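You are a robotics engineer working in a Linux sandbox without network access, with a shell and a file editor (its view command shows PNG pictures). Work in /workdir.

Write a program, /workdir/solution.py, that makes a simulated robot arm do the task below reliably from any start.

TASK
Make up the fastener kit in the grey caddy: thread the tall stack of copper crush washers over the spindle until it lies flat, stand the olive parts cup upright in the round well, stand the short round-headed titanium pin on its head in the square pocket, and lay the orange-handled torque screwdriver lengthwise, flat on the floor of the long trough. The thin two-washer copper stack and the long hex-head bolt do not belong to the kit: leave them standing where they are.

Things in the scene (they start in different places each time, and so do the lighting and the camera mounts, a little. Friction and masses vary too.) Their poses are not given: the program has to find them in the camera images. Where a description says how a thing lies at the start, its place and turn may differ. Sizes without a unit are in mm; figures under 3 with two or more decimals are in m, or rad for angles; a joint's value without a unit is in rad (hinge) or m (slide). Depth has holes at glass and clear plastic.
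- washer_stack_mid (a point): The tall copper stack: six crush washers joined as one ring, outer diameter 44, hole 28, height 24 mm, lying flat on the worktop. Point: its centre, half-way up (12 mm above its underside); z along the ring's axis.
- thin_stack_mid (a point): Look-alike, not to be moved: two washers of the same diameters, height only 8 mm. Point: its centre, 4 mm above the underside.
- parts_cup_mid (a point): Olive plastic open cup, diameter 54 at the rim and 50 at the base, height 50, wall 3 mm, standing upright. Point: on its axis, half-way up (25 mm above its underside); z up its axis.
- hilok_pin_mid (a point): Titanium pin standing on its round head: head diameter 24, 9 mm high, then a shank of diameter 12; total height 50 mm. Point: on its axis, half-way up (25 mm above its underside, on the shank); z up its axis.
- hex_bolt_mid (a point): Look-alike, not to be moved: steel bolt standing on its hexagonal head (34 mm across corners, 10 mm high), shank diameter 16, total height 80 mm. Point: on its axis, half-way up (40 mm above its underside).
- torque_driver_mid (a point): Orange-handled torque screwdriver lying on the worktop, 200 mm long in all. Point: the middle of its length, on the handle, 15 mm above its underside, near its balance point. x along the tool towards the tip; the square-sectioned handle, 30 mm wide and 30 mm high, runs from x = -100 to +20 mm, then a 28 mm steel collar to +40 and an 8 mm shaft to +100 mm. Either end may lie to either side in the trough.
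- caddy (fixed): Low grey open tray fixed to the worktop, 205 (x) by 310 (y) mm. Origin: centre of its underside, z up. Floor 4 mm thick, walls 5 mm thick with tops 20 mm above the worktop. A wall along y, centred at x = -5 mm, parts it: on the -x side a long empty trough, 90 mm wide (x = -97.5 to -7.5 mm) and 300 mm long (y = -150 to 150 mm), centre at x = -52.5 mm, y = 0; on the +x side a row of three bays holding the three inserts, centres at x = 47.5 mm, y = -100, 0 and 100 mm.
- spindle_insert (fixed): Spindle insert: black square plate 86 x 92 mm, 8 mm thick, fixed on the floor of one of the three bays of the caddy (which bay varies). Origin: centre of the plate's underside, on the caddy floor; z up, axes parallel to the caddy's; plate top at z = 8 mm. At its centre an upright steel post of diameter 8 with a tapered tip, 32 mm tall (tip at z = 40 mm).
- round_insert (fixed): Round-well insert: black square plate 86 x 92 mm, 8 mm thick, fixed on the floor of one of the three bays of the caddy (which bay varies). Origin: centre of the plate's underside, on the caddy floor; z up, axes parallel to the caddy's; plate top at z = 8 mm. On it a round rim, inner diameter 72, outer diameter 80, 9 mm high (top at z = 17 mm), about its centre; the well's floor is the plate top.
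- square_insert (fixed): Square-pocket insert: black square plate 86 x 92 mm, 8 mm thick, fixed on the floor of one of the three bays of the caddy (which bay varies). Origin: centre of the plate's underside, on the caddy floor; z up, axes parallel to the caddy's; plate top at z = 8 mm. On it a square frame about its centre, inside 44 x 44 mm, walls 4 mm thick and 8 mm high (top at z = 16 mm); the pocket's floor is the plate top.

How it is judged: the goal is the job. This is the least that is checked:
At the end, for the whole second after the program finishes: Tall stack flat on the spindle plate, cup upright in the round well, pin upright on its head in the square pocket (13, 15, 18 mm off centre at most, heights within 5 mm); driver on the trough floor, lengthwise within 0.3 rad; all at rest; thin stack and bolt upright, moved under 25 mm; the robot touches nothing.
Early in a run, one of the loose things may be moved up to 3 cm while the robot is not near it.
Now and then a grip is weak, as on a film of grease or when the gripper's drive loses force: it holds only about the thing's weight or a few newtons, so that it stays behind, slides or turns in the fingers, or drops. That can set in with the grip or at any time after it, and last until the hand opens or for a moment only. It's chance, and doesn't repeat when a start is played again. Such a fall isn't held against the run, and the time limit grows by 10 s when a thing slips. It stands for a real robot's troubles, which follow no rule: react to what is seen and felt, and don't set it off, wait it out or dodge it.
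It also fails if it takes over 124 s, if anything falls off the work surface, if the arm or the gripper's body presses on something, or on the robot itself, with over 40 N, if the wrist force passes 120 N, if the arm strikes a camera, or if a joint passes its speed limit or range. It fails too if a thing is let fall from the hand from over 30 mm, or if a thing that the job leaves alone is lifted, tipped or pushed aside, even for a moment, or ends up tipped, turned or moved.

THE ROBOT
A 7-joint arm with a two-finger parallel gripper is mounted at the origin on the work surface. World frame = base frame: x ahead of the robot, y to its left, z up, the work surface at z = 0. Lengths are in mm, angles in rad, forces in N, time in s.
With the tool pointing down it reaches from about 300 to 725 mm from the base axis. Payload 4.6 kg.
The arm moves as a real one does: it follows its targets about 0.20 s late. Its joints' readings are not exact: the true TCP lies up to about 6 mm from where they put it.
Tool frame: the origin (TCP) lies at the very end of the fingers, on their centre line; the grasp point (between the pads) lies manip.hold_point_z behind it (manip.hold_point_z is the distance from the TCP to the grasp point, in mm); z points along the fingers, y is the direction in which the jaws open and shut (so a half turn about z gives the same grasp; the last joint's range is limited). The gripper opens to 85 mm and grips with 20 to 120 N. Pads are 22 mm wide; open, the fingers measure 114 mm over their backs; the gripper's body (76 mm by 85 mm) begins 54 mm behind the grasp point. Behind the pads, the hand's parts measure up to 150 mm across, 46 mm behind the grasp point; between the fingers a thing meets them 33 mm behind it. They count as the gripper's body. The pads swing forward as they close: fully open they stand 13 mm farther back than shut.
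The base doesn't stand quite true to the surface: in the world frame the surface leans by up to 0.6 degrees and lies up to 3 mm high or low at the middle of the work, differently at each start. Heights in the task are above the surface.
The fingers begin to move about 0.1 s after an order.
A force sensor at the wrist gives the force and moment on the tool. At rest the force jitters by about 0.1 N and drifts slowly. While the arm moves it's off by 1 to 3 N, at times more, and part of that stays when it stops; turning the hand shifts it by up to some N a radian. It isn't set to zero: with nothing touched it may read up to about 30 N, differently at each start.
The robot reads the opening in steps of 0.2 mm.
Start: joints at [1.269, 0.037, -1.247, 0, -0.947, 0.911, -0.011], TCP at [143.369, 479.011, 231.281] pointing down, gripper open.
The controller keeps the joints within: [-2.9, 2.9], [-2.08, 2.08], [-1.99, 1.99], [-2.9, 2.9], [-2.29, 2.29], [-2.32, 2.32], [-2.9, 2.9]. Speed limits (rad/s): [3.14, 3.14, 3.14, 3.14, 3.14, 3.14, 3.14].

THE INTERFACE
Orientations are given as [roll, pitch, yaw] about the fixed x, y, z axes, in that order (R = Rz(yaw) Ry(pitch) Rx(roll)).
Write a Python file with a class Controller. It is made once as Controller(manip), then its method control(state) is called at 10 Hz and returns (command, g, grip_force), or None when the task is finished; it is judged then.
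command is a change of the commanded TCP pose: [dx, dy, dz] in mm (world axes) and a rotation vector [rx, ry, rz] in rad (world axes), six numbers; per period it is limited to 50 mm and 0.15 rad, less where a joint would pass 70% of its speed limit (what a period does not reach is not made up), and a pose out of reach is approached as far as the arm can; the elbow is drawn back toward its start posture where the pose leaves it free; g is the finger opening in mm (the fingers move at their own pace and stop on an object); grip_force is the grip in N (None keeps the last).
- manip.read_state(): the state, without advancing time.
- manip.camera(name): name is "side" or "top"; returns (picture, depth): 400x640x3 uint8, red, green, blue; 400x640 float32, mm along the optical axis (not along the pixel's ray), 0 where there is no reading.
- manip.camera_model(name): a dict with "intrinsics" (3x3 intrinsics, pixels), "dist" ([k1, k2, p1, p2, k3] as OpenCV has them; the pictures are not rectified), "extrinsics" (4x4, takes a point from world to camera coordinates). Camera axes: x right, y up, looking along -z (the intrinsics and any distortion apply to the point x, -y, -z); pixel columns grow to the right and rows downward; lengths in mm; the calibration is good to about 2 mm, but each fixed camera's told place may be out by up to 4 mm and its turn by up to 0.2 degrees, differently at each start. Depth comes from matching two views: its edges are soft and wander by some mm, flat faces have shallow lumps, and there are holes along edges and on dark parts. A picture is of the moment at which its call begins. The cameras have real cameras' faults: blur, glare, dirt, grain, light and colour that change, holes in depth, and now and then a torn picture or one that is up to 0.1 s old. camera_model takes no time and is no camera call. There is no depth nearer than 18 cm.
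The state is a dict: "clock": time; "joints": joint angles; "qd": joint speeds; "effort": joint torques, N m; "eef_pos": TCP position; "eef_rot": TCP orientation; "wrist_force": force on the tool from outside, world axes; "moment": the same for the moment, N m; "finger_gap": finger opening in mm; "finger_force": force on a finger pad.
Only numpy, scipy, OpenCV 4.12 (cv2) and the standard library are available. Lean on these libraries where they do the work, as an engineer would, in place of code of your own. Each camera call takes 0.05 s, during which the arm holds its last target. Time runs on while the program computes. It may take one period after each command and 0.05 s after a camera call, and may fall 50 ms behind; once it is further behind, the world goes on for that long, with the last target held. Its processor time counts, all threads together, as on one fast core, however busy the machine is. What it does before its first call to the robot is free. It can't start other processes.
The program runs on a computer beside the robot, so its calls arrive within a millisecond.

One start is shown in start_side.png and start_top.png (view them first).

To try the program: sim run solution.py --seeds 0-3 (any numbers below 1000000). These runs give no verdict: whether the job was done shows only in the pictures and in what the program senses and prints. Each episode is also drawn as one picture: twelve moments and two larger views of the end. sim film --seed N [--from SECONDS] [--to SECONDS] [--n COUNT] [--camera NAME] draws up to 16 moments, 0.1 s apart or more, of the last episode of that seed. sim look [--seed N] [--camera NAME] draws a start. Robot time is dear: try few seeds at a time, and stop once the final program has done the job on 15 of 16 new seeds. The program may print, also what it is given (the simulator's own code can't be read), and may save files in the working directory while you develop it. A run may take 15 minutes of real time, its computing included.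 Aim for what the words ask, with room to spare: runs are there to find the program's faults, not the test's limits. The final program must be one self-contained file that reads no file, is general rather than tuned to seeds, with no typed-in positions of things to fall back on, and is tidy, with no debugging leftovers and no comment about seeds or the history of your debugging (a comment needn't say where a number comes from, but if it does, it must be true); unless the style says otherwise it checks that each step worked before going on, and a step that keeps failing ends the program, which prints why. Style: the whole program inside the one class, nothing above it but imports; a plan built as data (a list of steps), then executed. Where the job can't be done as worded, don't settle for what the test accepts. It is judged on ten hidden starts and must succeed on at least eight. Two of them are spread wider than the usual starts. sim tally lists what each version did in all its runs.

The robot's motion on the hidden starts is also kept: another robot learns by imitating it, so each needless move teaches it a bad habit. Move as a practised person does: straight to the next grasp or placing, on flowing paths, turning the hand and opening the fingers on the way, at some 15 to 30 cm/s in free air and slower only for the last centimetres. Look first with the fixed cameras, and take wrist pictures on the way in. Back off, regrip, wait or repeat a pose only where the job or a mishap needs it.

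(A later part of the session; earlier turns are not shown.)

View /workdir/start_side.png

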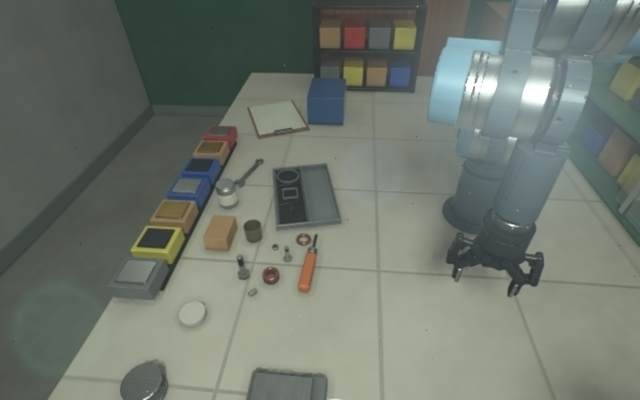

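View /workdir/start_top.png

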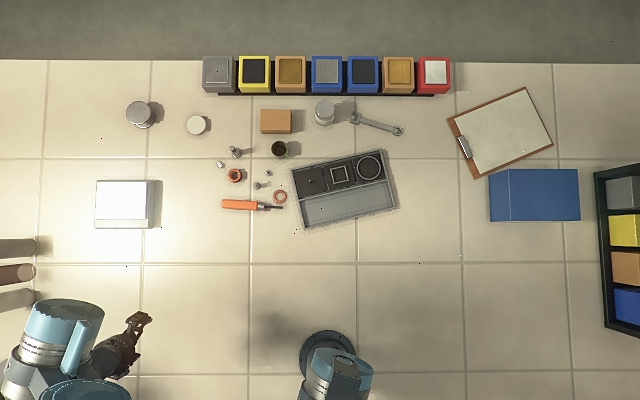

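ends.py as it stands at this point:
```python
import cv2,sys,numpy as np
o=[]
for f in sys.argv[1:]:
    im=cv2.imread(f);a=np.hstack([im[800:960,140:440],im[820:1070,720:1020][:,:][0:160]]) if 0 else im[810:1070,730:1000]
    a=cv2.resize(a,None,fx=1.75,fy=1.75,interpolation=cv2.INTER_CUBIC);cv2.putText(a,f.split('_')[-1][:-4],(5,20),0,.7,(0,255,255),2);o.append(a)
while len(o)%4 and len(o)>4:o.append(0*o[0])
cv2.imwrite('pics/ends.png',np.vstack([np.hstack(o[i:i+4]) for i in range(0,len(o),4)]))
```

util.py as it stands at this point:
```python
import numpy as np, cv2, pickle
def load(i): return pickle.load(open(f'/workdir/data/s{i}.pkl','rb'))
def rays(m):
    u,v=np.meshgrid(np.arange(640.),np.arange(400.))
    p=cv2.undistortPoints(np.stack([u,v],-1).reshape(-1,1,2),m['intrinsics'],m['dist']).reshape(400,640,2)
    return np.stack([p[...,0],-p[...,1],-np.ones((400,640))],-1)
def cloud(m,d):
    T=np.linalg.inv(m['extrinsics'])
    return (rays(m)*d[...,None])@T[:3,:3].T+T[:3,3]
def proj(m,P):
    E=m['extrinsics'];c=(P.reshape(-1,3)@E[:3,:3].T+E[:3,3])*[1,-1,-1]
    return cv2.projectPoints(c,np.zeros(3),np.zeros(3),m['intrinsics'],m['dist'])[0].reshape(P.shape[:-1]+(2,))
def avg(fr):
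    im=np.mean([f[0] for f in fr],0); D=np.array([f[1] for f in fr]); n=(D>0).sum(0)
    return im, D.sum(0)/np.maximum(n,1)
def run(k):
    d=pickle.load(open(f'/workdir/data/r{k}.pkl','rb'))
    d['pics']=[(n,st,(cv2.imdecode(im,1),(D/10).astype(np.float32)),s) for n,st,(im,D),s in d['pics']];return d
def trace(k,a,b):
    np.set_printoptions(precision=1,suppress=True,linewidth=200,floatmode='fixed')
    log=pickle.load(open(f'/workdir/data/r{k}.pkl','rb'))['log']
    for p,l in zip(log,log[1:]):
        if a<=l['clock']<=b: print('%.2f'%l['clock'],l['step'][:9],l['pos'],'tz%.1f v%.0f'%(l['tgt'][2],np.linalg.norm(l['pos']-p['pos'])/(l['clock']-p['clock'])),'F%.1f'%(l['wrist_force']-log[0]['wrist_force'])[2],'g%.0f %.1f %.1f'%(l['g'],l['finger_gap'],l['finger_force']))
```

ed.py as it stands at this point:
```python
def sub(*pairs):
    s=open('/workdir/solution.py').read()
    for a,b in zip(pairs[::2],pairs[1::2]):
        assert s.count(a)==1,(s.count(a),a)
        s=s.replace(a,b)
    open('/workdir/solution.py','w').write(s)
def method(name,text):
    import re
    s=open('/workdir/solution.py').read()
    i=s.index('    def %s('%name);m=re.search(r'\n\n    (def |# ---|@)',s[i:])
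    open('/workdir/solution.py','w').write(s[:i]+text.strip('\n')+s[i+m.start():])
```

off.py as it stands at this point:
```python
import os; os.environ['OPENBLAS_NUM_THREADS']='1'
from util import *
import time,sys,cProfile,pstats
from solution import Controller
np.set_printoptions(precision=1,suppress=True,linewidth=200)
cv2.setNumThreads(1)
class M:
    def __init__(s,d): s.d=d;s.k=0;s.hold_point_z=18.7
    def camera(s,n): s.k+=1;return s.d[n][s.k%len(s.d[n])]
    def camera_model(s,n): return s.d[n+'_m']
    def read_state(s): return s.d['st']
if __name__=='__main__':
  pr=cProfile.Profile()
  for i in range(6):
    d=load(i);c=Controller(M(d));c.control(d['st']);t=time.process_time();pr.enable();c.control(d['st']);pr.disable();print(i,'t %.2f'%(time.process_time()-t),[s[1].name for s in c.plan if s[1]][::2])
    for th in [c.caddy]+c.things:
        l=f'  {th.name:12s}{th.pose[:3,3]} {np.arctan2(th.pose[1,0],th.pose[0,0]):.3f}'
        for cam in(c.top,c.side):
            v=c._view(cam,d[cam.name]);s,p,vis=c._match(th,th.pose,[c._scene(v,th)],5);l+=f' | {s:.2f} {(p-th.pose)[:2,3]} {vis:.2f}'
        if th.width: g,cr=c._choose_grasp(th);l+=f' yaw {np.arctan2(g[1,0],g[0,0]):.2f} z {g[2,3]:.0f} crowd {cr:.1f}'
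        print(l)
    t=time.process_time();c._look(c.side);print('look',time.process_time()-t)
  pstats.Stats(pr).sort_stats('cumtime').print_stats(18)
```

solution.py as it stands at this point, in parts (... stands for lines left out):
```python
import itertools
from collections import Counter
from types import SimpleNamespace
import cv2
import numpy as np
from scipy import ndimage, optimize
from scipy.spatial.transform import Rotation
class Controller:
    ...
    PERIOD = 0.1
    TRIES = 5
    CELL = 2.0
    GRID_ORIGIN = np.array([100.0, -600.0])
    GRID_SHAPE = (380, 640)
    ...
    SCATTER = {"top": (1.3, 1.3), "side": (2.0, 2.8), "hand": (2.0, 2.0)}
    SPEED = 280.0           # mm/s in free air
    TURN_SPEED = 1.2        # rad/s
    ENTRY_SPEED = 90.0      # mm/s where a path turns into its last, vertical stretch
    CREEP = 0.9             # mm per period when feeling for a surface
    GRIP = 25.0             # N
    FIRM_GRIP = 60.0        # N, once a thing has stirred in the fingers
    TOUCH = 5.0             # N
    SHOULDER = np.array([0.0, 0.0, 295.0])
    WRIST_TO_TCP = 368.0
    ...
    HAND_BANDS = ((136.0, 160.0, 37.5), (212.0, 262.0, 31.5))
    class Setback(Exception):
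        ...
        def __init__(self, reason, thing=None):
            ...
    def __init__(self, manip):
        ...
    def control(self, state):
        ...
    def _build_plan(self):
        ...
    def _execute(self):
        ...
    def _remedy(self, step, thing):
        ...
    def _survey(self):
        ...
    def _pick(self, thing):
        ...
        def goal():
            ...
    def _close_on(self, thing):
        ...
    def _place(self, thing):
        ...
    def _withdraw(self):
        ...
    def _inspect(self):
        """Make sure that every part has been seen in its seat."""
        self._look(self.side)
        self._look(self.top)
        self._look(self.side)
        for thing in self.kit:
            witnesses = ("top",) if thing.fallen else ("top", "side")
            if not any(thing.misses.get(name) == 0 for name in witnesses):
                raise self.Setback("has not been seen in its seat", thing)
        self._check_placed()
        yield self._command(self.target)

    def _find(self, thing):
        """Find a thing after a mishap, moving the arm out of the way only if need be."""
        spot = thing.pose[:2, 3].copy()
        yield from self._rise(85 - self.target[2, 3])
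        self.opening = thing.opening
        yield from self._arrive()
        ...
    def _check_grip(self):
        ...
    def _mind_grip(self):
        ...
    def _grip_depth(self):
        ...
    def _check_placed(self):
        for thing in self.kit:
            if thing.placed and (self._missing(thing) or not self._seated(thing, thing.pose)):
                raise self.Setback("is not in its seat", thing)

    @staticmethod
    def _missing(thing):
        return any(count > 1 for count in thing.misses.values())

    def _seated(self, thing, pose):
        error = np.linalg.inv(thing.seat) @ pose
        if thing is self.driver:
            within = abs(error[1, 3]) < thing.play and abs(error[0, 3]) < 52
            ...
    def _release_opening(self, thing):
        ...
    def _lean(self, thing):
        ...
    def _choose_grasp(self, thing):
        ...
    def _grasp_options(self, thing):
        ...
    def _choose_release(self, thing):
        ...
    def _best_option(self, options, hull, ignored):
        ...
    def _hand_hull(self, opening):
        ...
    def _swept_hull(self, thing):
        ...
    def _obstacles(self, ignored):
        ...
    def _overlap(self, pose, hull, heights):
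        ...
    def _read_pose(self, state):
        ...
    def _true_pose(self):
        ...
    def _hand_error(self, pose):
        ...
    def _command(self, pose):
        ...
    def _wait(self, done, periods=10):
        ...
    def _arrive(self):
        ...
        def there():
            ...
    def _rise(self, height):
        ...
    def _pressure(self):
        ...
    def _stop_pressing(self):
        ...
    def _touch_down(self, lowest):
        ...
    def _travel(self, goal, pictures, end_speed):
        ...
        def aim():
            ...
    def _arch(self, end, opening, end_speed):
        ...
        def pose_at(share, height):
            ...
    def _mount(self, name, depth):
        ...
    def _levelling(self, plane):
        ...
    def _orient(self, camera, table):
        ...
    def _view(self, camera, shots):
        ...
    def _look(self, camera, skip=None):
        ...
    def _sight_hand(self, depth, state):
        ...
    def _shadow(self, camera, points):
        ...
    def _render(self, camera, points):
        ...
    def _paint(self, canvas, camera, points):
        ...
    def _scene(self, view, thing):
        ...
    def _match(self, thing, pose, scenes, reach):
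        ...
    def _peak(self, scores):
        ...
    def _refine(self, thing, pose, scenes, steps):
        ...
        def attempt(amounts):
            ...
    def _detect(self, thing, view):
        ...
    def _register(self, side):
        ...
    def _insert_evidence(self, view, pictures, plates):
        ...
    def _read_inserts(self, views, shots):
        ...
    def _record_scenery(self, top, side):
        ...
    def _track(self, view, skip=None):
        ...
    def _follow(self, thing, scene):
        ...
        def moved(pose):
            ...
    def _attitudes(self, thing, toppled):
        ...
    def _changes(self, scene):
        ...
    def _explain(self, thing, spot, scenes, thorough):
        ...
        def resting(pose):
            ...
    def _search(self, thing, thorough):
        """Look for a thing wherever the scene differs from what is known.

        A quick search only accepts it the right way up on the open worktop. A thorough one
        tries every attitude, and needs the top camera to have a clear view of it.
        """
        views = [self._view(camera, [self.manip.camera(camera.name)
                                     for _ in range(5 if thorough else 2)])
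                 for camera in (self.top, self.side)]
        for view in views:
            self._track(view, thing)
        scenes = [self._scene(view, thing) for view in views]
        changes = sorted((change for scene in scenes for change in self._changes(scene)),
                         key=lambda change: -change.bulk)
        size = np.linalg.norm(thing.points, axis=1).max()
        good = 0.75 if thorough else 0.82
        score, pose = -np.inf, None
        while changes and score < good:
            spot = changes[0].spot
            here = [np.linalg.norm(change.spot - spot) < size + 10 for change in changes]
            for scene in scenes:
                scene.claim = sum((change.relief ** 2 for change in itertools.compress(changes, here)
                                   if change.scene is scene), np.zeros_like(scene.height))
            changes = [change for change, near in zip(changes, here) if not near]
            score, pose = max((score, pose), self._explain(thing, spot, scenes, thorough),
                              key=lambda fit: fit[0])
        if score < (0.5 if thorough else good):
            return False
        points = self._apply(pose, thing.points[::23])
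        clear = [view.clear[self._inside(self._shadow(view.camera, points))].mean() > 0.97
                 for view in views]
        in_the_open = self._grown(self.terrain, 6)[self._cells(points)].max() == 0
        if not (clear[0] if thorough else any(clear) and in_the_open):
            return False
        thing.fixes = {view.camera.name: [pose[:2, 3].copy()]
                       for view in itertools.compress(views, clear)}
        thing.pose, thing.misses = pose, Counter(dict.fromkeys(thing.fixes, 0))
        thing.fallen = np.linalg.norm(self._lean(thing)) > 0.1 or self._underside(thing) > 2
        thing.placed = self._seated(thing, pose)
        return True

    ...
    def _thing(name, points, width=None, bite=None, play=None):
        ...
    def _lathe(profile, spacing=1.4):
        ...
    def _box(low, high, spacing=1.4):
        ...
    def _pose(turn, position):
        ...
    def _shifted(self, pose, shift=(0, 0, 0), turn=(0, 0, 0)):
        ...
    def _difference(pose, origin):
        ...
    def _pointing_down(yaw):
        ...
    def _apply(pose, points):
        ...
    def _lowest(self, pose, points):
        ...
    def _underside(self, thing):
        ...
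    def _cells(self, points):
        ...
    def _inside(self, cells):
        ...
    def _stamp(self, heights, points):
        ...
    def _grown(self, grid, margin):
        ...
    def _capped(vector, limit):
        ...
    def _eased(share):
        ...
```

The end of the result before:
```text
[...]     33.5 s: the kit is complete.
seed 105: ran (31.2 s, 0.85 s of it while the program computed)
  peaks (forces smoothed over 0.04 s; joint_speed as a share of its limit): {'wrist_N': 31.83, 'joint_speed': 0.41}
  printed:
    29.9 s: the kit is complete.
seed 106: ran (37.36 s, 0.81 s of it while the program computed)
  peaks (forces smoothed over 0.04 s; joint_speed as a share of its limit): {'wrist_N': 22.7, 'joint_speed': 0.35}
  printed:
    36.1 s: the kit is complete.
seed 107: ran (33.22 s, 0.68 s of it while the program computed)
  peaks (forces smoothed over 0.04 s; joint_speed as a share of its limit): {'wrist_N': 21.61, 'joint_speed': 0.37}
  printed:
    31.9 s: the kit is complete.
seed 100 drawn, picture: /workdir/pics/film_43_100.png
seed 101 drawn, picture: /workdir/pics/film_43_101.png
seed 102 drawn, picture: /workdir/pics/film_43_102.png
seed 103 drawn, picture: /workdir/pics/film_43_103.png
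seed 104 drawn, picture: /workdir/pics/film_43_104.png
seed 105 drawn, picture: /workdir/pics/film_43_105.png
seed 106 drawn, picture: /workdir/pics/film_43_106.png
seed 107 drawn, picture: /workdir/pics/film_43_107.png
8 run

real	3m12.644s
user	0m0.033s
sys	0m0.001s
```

```bash
cd /workdir; sim run solution.py --seeds 108-115; cat > ends.py <<'E'
import cv2,sys,glob,numpy as np
for g in (100,108):
    o=[]
    for k in range(g,g+8):
        im=cv2.imread(sorted(glob.glob(f'pics/film_*_{k}.png'))[-1])
        a=cv2.resize(im[820:1090,730:1000],(470,470),interpolation=cv2.INTER_CUBIC);b=cv2.resize(im[72:207,65:200],(470,470),interpolation=cv2.INTER_CUBIC)
        cv2.putText(a,f'{k} end',(5,20),0,.7,(0,255,255),2);cv2.putText(b,f'{k} start',(5,20),0,.7,(0,255,255),2);o.append(np.hstack([b,a]))
    cv2.imwrite(f'pics/ends{g}.png',np.vstack([np.hstack(o[i:i+2]) for i in range(0,8,2)]))
E
python3 ends.py
```

View /workdir/pics/ends100.png

View /workdir/pics/ends108.png

```text
seed 108: ran (60.35 s, 2.85 s of it while the program computed)
  peaks (forces smoothed over 0.04 s; joint_speed as a share of its limit): {'wrist_N': 23.43, 'joint_speed': 0.5}
  printed:
    12.8 s: the pin slipped out of the fingers; trying again.
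    29.0 s: the pin is not in its seat; trying again.
    47.2 s: the pin is not in its seat; trying again.
    53.6 s: the pin is not in its seat; trying again.
    Giving up after 5 tries: the pin is not in its seat.
seed 109: ran (31.3 s, 0.45 s of it while the program computed)
  peaks (forces smoothed over 0.04 s; joint_speed as a share of its limit): {'wrist_N': 37.98, 'joint_speed': 0.25}
  printed:
    30.0 s: the kit is complete.
seed 110: ran (34.45 s, 0.6 s of it while the program computed)
  peaks (forces smoothed over 0.04 s; joint_speed as a share of its limit): {'wrist_N': 18.79, 'joint_speed': 0.19}
  printed:
    33.1 s: the kit is complete.
seed 111: ran (41.25 s, 0.6 s of it while the program computed)
  peaks (forces smoothed over 0.04 s; joint_speed as a share of its limit): {'wrist_N': 31.47, 'joint_speed': 0.32}
  printed:
    12.2 s: the washer stack slipped out of the fingers; trying again.
    24.1 s: the cup slipped out of the fingers; trying again.
    40.0 s: the kit is complete.
seed 112: ran (35.6 s, 0.55 s of it while the program computed)
  peaks (forces smoothed over 0.04 s; joint_speed as a share of its limit): {'wrist_N': 26.82, 'joint_speed': 0.29}
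  printed:
    34.3 s: the kit is complete.
seed 113: ran (31.02 s, 0.68 s of it while the program computed)
  peaks (forces smoothed over 0.04 s; joint_speed as a share of its limit): {'wrist_N': 32.35, 'joint_speed': 0.22}
  printed:
    29.7 s: the kit is complete.
seed 114: ran (33.31 s, 0.76 s of it while the program computed)
  peaks (forces smoothed over 0.04 s; joint_speed as a share of its limit): {'wrist_N': 28.38, 'joint_speed': 0.4}
  printed:
    32.0 s: the kit is complete.
seed 115: ran (29.64 s, 0.49 s of it while the program computed)
  peaks (forces smoothed over 0.04 s; joint_speed as a share of its limit): {'wrist_N': 24.22, 'joint_speed': 0.21}
  printed:
    28.3 s: the kit is complete.
seed 108 drawn, picture: /workdir/pics/film_51_108.png
seed 109 drawn, picture: /workdir/pics/film_51_109.png
seed 110 drawn, picture: /workdir/pics/film_51_110.png
seed 111 drawn, picture: /workdir/pics/film_51_111.png
seed 112 drawn, picture: /workdir/pics/film_51_112.png
seed 113 drawn, picture: /workdir/pics/film_51_113.png
seed 114 drawn, picture: /workdir/pics/film_51_114.png
seed 115 drawn, picture: /workdir/pics/film_51_115.png
8 run
```

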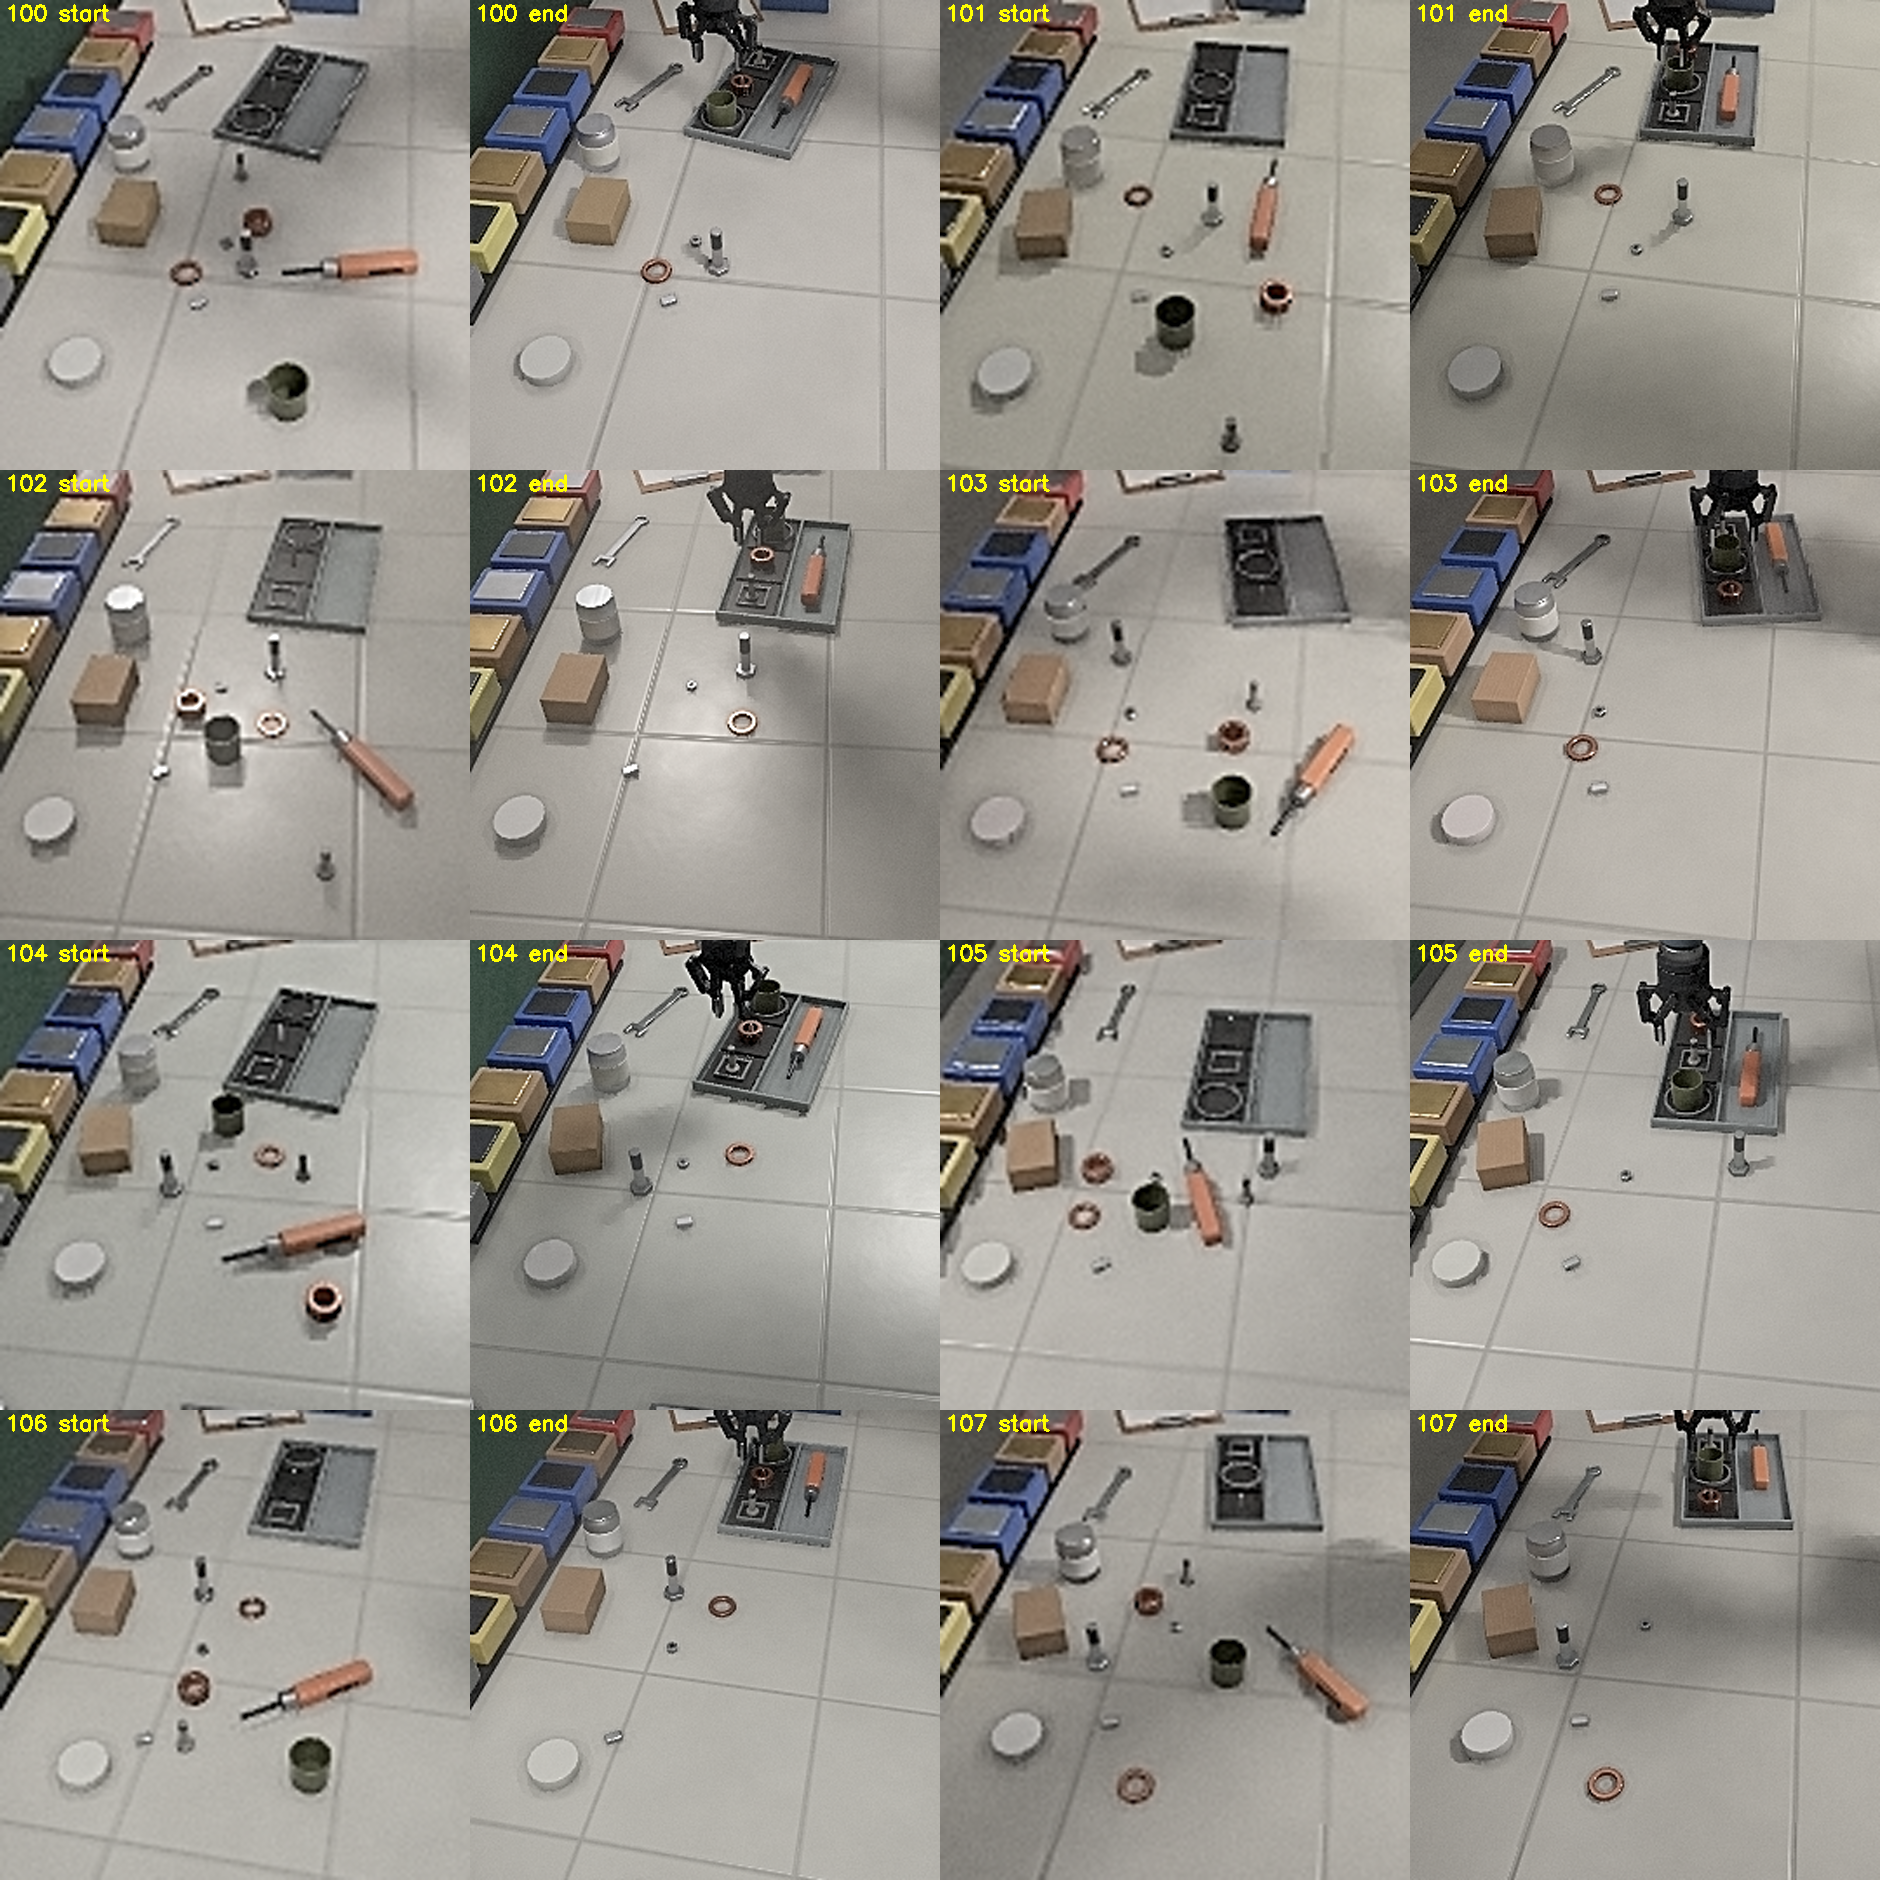

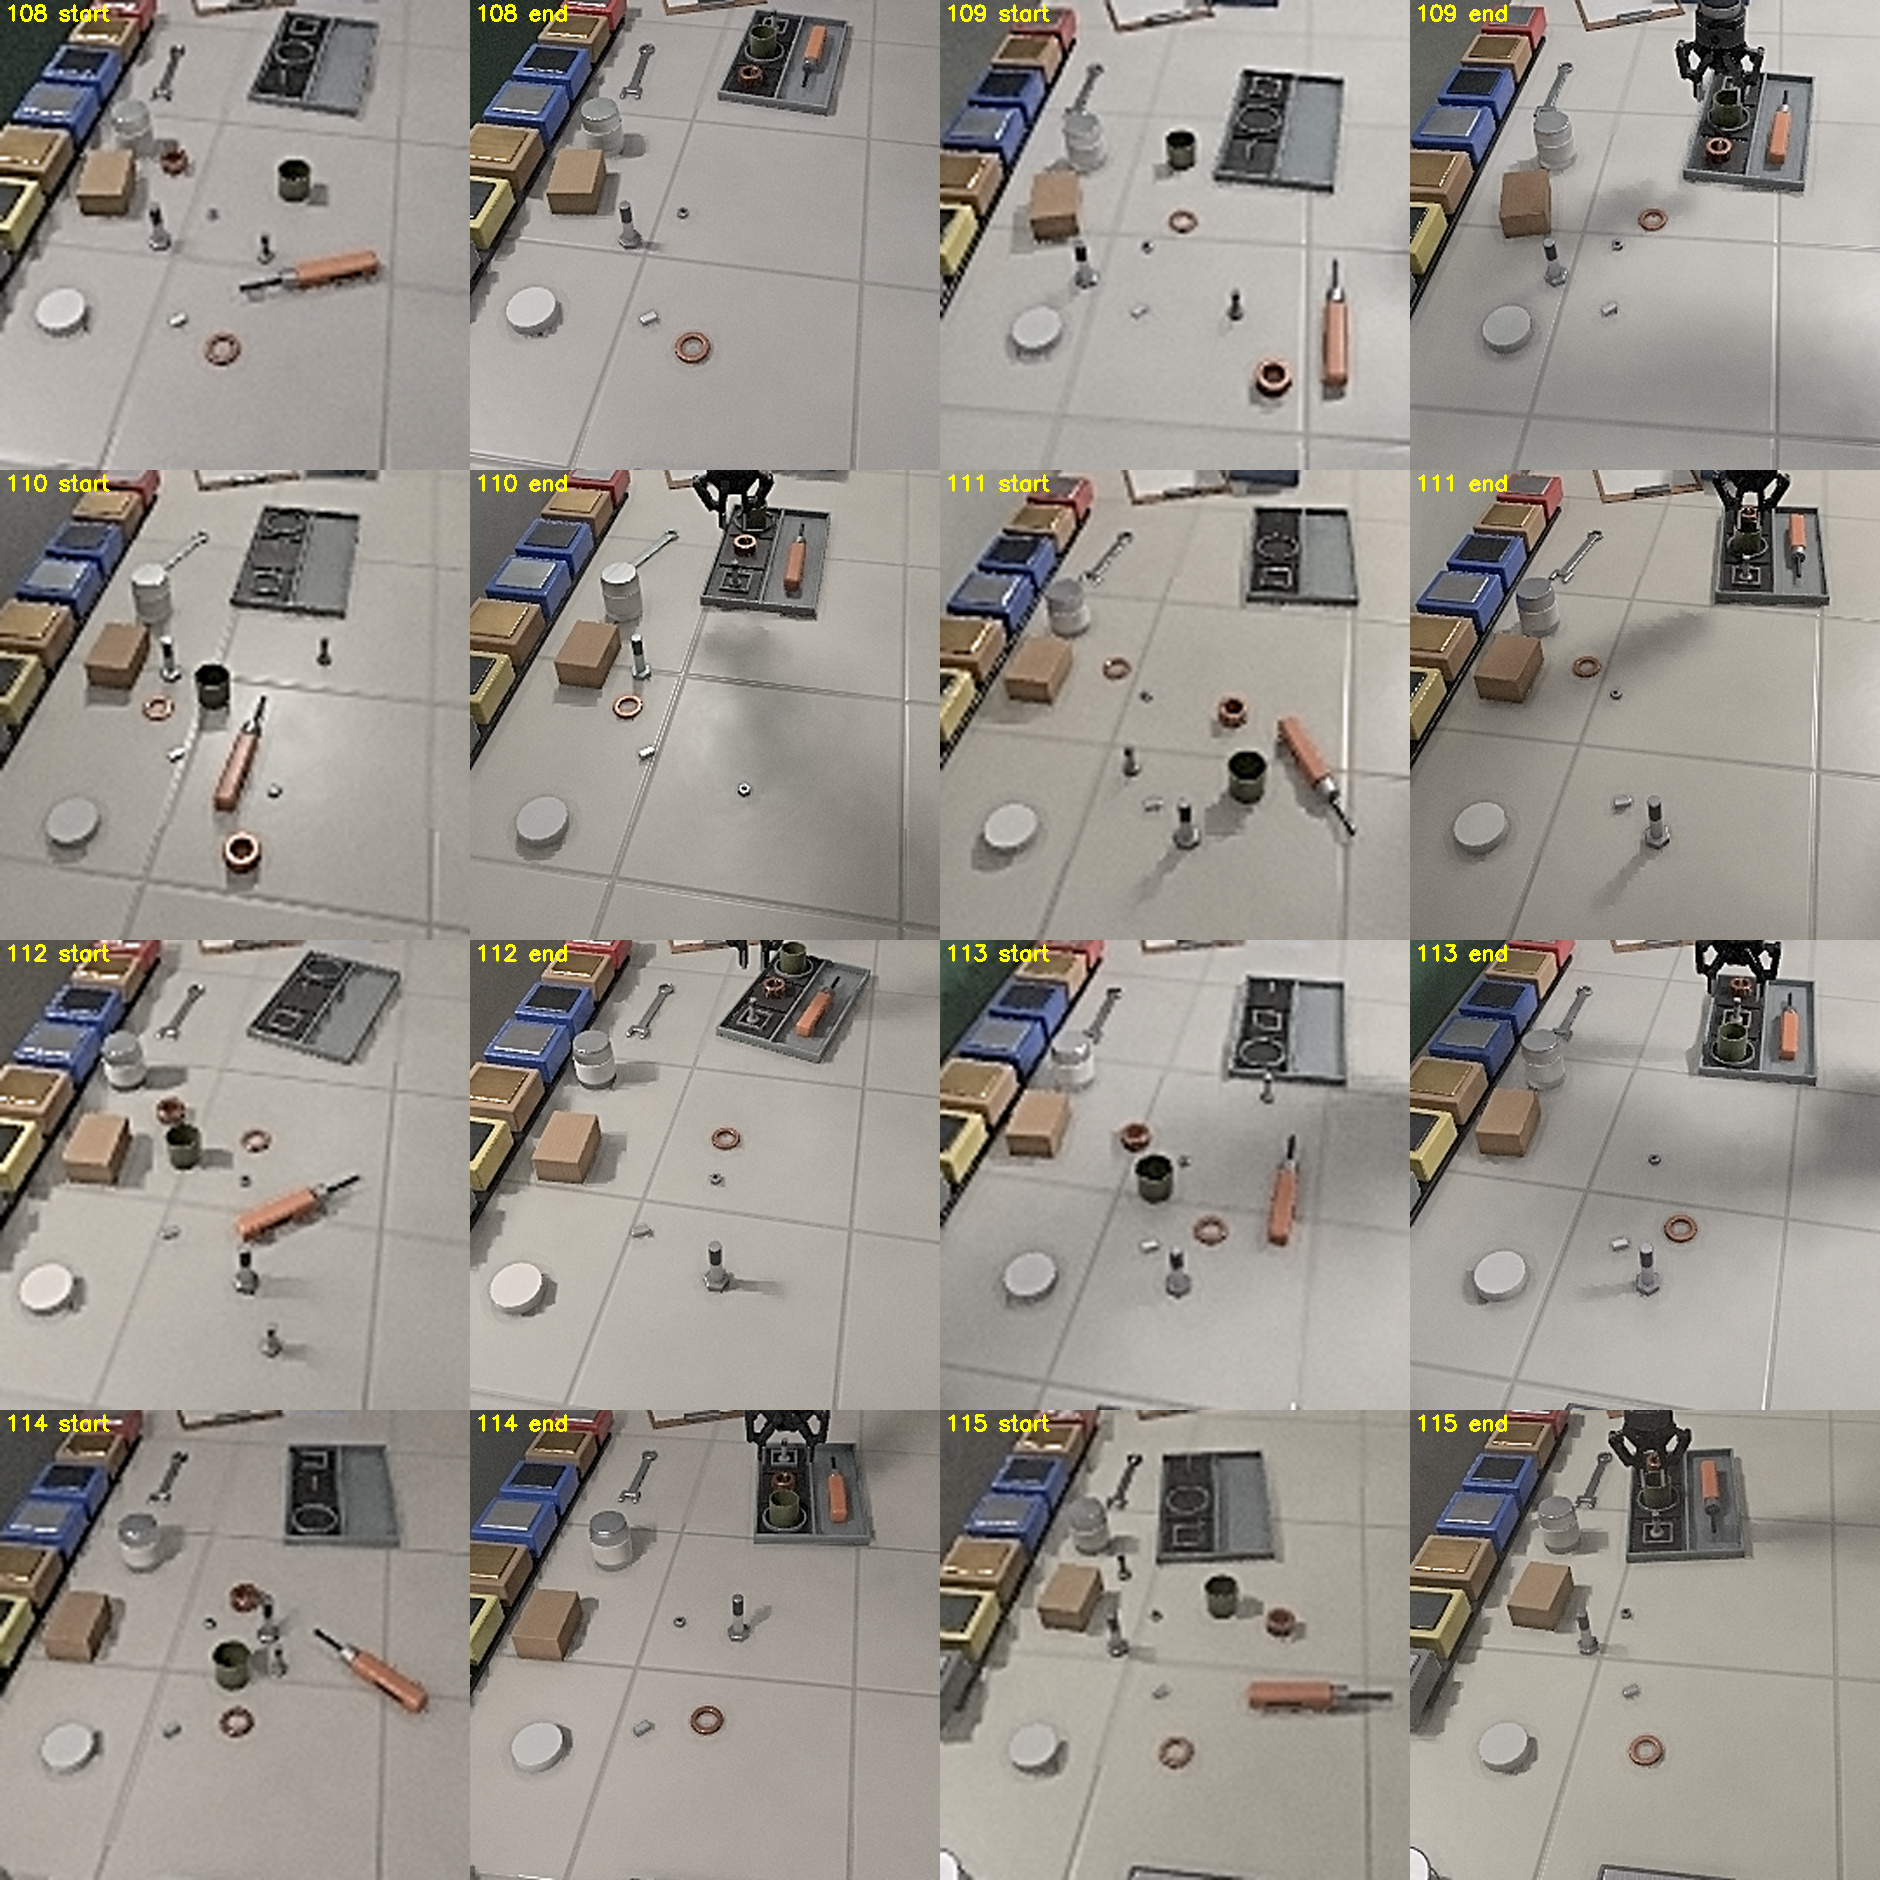

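```bash
cd /workdir; cp solution.py data/validated.py; f=$(sim film --seed 108 --from 29 --to 60 --n 4 --camera top | awk '{print $2}'); python3 - $f <<'E'
from util import *
import sys
a=cv2.imread(sys.argv[1]);b=cv2.imread('pics/film_51_108.png');print(a.shape)
z=np.hstack([cv2.resize(b[800:950,320:470],(600,600),interpolation=2),cv2.resize(b[810:900,865:955],(600,600),interpolation=2)])
cv2.imwrite('pics/a.png',np.vstack([cv2.resize(a,(1200,a.shape[0]*1200//a.shape[1])),z]))
for k in (30731,11920,42020,9363,28886,23285):
    d=pickle.load(open(f'data/r{k}.pkl','rb'))
    print(k,' '.join('%s%.2f/%.2f'%(e[3][0],e[5],e[7]) for e in d['ev'] if e[0]=='match' and e[2]=='pin' and e[4] and e[7]>.3))
E
```

View /workdir/pics/a.png

```text
(900, 1200, 3)
30731 s0.82/0.33 t0.82/0.31 s0.90/1.04 s0.91/1.04 s0.91/1.04 t0.90/0.93 s0.87/1.02 s0.61/0.91 s0.77/1.02 t0.86/0.93 s0.86/1.03 s0.87/1.03 s0.90/0.41
11920 s0.90/1.00 s0.85/1.05 s0.89/1.05 t0.91/1.01 s0.80/0.35 s0.87/0.45
42020 s0.89/0.69 t0.89/1.03 s0.86/0.82 s0.88/0.82 s0.87/0.50 t0.91/1.01 s0.88/0.82 s0.89/0.82
9363 s0.88/1.09 s0.87/0.98 t0.87/1.05 s0.86/0.38 s0.81/0.38
28886 s0.90/1.02 s0.91/0.57 s0.90/1.05 t0.91/0.99 t0.91/0.99 s0.91/1.00 t0.91/0.99 s0.90/0.82 s0.87/0.81
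23285 s0.90/1.07 s0.90/1.25 s0.89/1.28 s0.90/1.28 t0.87/1.01 s0.88/1.10 s0.87/0.44 s0.91/0.63 s0.91/0.63
```

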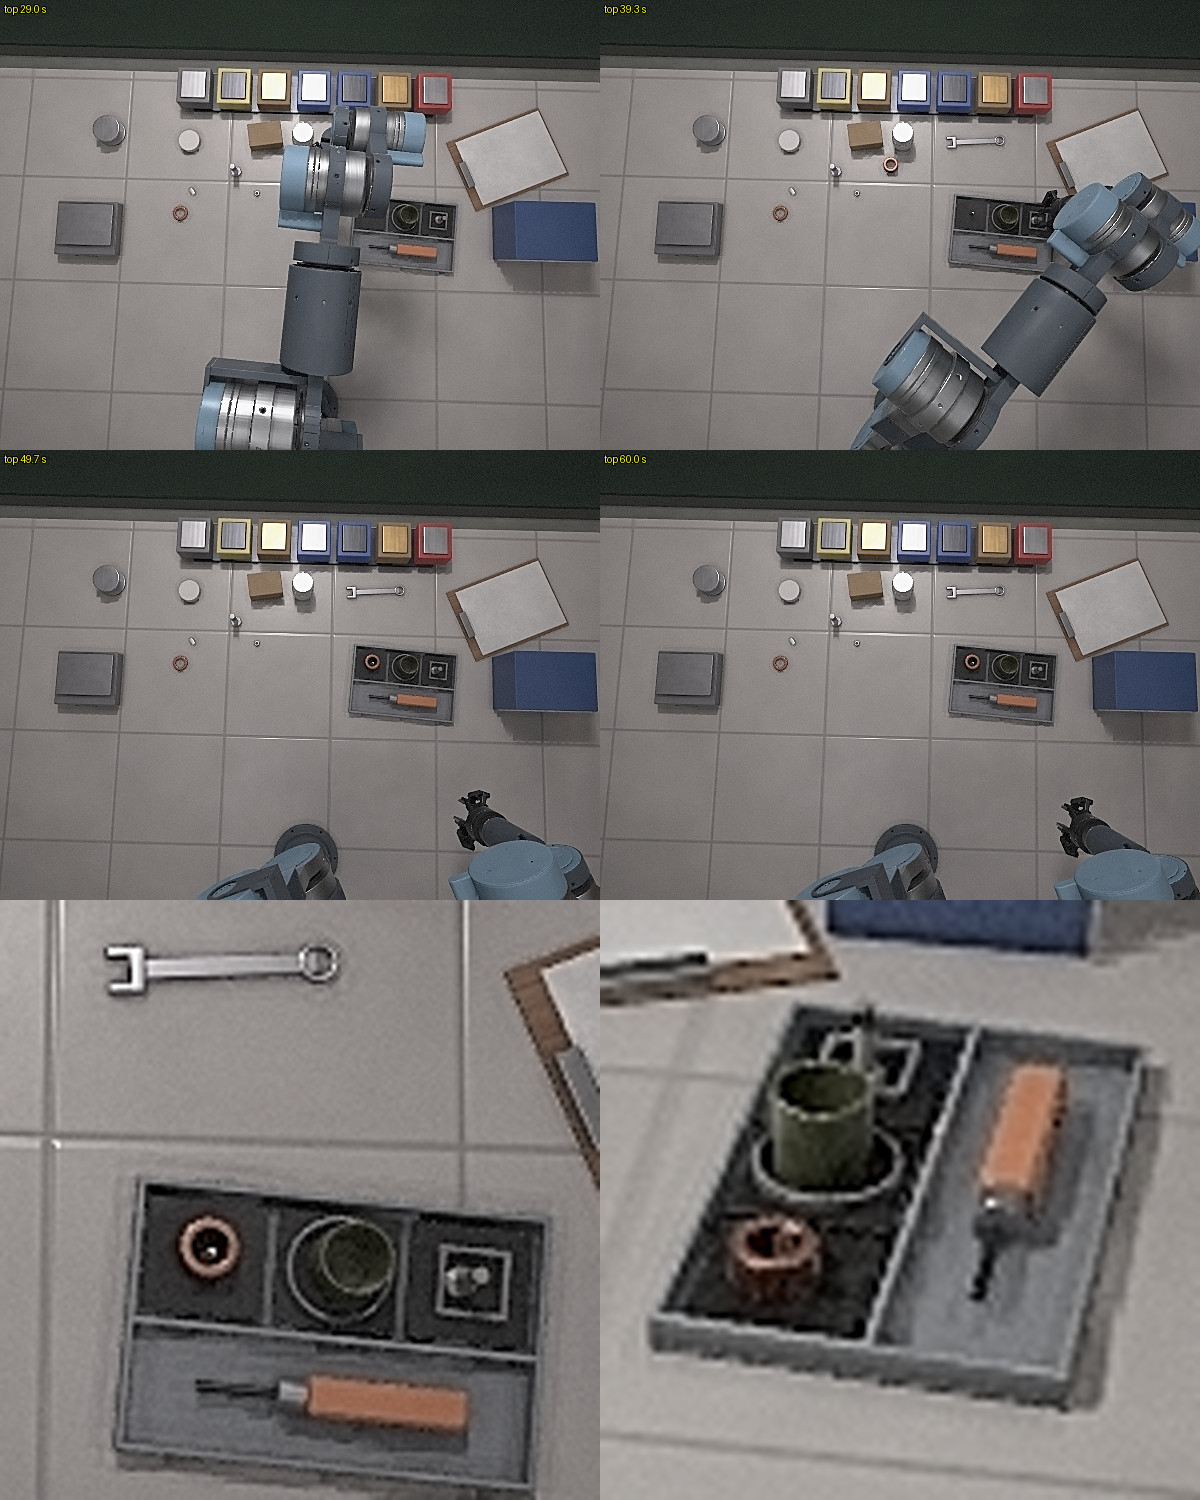

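```bash
cd /workdir; python3 - <<'E'
from ed import *
sub('''        for thing in self.kit:
            if thing.placed and (self._missing(thing) or not self._seated(thing, thing.pose)):
                raise self.Setback("is not in its seat", thing)
''','''        for thing in self.kit:
            doubtful = self._missing(thing) or not self._seated(thing, thing.pose)
            if thing.placed and doubtful and not self._seated_from_above(thing):
                raise self.Setback("is not in its seat", thing)

    def _seated_from_above(self, thing):
        """Whether the top camera last saw it seated; from the side, parts hide each other."""
        if "top" not in thing.fixes or thing.misses["top"]:
            return False
        pose = thing.pose.copy()
        pose[:2, 3] = thing.fixes["top"][-1]
        return self._seated(thing, pose)
''',
'''        score, pose = -np.inf, None
        while changes''','''        score, pose, in_view = self._match(thing, thing.seat, scenes[:1], 7)
        if thing in self.bay_parts and score > 0.75 and in_view > 0.85 and self._seated(thing, pose):
            self._note_found(thing, pose, views[:1])
            return True
        score = -np.inf
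        while changes''',
'''        thing.fixes = {view.camera.name: [pose[:2, 3].copy()]
                       for view in itertools.compress(views, clear)}
''','''        self._note_found(thing, pose, itertools.compress(views, clear))
        return True

    def _note_found(self, thing, pose, views):
        thing.fixes = {view.camera.name: [pose[:2, 3].copy()] for view in views}
''','''        thing.placed = self._seated(thing, pose)
        return True
''','''        thing.placed = self._seated(thing, pose)
''',
'"""Look for a thing wherever the scene differs from what is known.\n\n        A quick search only accepts it the right way up on the open worktop. A thorough one\n        tries every attitude, and needs the top camera to have a clear view of it.',
'"""Look for a thing in its seat, then wherever the scene differs from what is known.\n\n        Outside its seat, a quick search only accepts it the right way up on the open worktop.\n        A thorough one tries every attitude, and needs a clear view from the top camera.')
E
cat > v9.py <<'E'
from off import *
import glob
for f in sorted(glob.glob('data/q*.pkl')):
    q=pickle.load(open(f,'rb'));d=dict(q,top=[p[2] for p in q['first'][:3]],side=[p[2] for p in q['first'][3:]],st=load(0)['st'])
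    c=Controller(M(d));c.state=c.last_state=d['st'];list(c._survey())
    for t,(p,pl) in zip(c.things,q['things']): t.pose,t.placed,t.fixes=p,pl,{}
    c.state=q['st'];c.sightings=q['sight']
    for n in('top','side'): d[n]=[p[2] for p in q['pics'] if p[0]==n]
    t=[x for x in c.kit if x.name==q['name']][0];r=c._search(t,q['thorough']);print(f,t.name,q['thorough'],r,*((t.pose[:3,3],t.pose[:3,2],'seated',t.placed) if r else ()))
E
python3 v9.py && sim run solution.py --seeds 108
```

```text
data/q3053_16.pkl cup False False
data/q3053_19.pkl cup True True [ 582.1 -113.4   37. ] [0. 0. 1.] seated False
data/q3053_34.pkl washer stack False False
data/q3053_36.pkl washer stack True True [497.1 -77.   26. ] [ 0.8 -0.1  0.6] seated False
data/q3053_47.pkl washer stack False False
data/q3053_50.pkl driver False False
data/q3053_51.pkl driver True True [ 471.9 -123.    19. ] [0. 0. 1.] seated False
data/q3053_6.pkl driver False True [381.6 -19.9  15. ] [0. 0. 1.] seated False
data/q3053_66.pkl pin False False
data/q3053_69.pkl pin True True [499.7 123.7   9.6] [-1.   0.1 -0.1] seated False
data/q3053_80.pkl pin False False
data/q3053_83.pkl pin True True [589.  -47.4  37. ] [0. 0. 1.] seated True
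data/q31723_23.pkl cup False False
data/q31723_25.pkl cup True True [ 615.5 -196.8   37. ] [0. 0. 1.] seated True
data/q31723_37.pkl washer stack False True [502.5  -9.3  12. ] [0. 0. 1.] seated False
data/q31723_49.pkl pin False False
data/q31723_52.pkl pin True True [ 611.3 -197.4   37. ] [0. 0. 1.] seated False
data/q31723_6.pkl driver False False
data/q31723_63.pkl pin False False
data/q31723_65.pkl pin True True [ 609.6 -287.8   37. ] [0. 0. 1.] seated True
data/q31723_9.pkl driver True True [486.  -60.1  29.1] [-0.1 -0.1  1. ] seated False
seed 108: ran (33.71 s, 0.56 s of it while the program computed)
  peaks (forces smoothed over 0.04 s; joint_speed as a share of its limit): {'wrist_N': 22.92, 'joint_speed': 0.37}
  printed:
    32.4 s: the kit is complete.
seed 108 drawn, picture: /workdir/pics/film_52_108.png
1 run
```

View /workdir/pics/film_52_108.png

```bash
cd /workdir; sim tally | tail -25; diff data/validated.py solution.py; grep -niE "seed|debug|open\(|pickle|print" solution.py; python3 - <<'E'
import ast,re
s=open('solution.py').read();t=ast.parse(s);print([type(n).__name__ for n in t.body],len(s.splitlines()),max(map(len,s.splitlines())))
print('unused',[n.name for n in t.body[-1].body if isinstance(n,ast.FunctionDef) and len(re.findall(r'\b'+n.name+r'\b',s))<2])
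E
```

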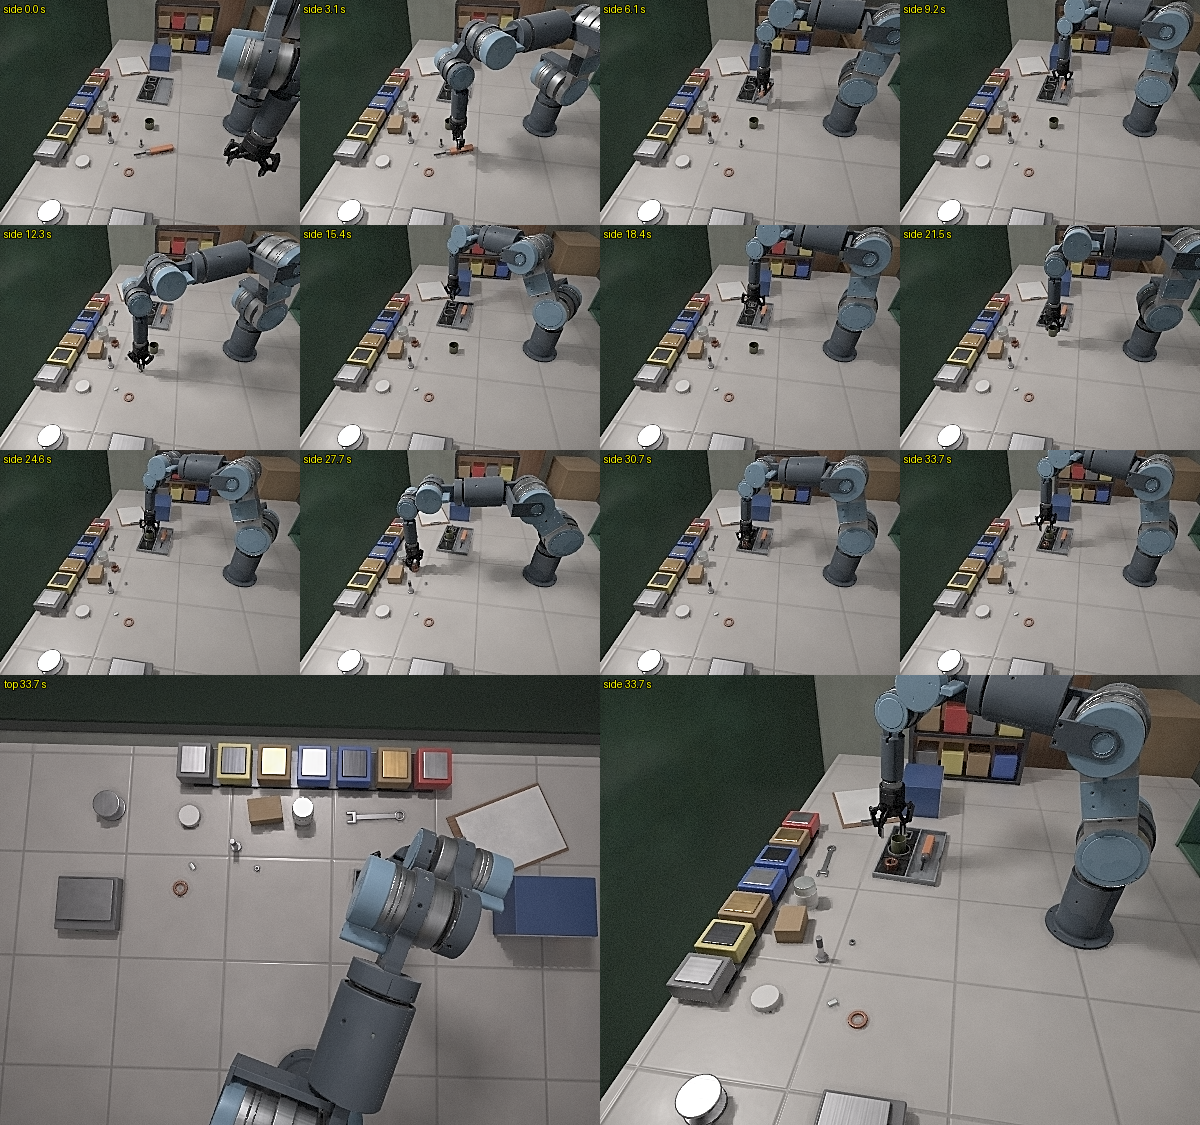

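```text
version 1, cap.py: 6 runs, on seeds 0-5; peak wrist force 0 N, highest fall 0 mm, largest shift of a thing to be left alone 0 mm
version 2, exp1.py: 1 runs, on seeds 0; peak wrist force 65 N, highest fall 0 mm, largest shift of a thing to be left alone 0 mm
version 3, dev.py: 3 runs, on seeds 0-2; peak wrist force 33 N, highest fall 0 mm, largest shift of a thing to be left alone 0 mm
version 4, dev.py: 6 runs, on seeds 3-8; peak wrist force 33 N, highest fall 23 mm, largest shift of a thing to be left alone 0 mm
version 5, dev.py: 3 runs, on seeds 9-11; peak wrist force 122 N, highest fall 65 mm, largest shift of a thing to be left alone 0 mm
version 6, dev.py: 2 runs, on seeds 9-10; peak wrist force 0 N, highest fall 0 mm, largest shift of a thing to be left alone 0 mm
version 7, dev.py: 2 runs, on seeds 9-10; peak wrist force 96 N, highest fall 71 mm, largest shift of a thing to be left alone 0 mm
version 8, dev.py: 8 runs, on seeds 12-19; peak wrist force 39 N, highest fall 0 mm, largest shift of a thing to be left alone 0 mm
version 9, dev.py: 4 runs, on seeds 14-16,19; peak wrist force 33 N, highest fall 0 mm, largest shift of a thing to be left alone 0 mm
version 10, solution.py: 16 runs, on seeds 100-115; peak wrist force 43 N, highest fall 0 mm, largest shift of a thing to be left alone 0 mm
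version 11, solution.py as it stands: 1 runs, on seeds 108; peak wrist force 23 N, highest fall 0 mm, largest shift of a thing to be left alone 0 mm
301c301,302
<             if thing.placed and (self._missing(thing) or not self._seated(thing, thing.pose)):
---
>             doubtful = self._missing(thing) or not self._seated(thing, thing.pose)
>             if thing.placed and doubtful and not self._seated_from_above(thing):
303a305,312
>     def _seated_from_above(self, thing):
>         """Whether the top camera last saw it seated; from the side, parts hide each other."""
>         if "top" not in thing.fixes or thing.misses["top"]:
>             return False
>         pose = thing.pose.copy()
>         pose[:2, 3] = thing.fixes["top"][-1]
>         return self._seated(thing, pose)
> 
985c994
<         """Look for a thing wherever the scene differs from what is known.
---
>         """Look for a thing in its seat, then wherever the scene differs from what is known.
987,988c996,997
<         A quick search only accepts it the right way up on the open worktop. A thorough one
<         tries every attitude, and needs the top camera to have a clear view of it.
---
>         Outside its seat, a quick search only accepts it the right way up on the open worktop.
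>         A thorough one tries every attitude, and needs a clear view from the top camera.
1000c1009,1013
<         score, pose = -np.inf, None
---
>         score, pose, in_view = self._match(thing, thing.seat, scenes[:1], 7)
>         if thing in self.bay_parts and score > 0.75 and in_view > 0.85 and self._seated(thing, pose):
>             self._note_found(thing, pose, views[:1])
>             return True
>         score = -np.inf
1018,1019c1031,1035
<         thing.fixes = {view.camera.name: [pose[:2, 3].copy()]
<                        for view in itertools.compress(views, clear)}
---
>         self._note_found(thing, pose, itertools.compress(views, clear))
>         return True
> 
>     def _note_found(self, thing, pose, views):
>         thing.fixes = {view.camera.name: [pose[:2, 3].copy()] for view in views}
1023d1038
<         return True
124:                    print(f"Giving up after {self.TRIES} tries: {setback}.")
126:                print(f"{self.state['clock']:.1f} s: {setback}; trying again.")
128:        print(f"{self.state['clock']:.1f} s: the kit is complete.")
['Import', 'ImportFrom', 'ImportFrom', 'Import', 'Import', 'ImportFrom', 'ImportFrom', 'ClassDef'] 1123 101
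unused ['control']
```

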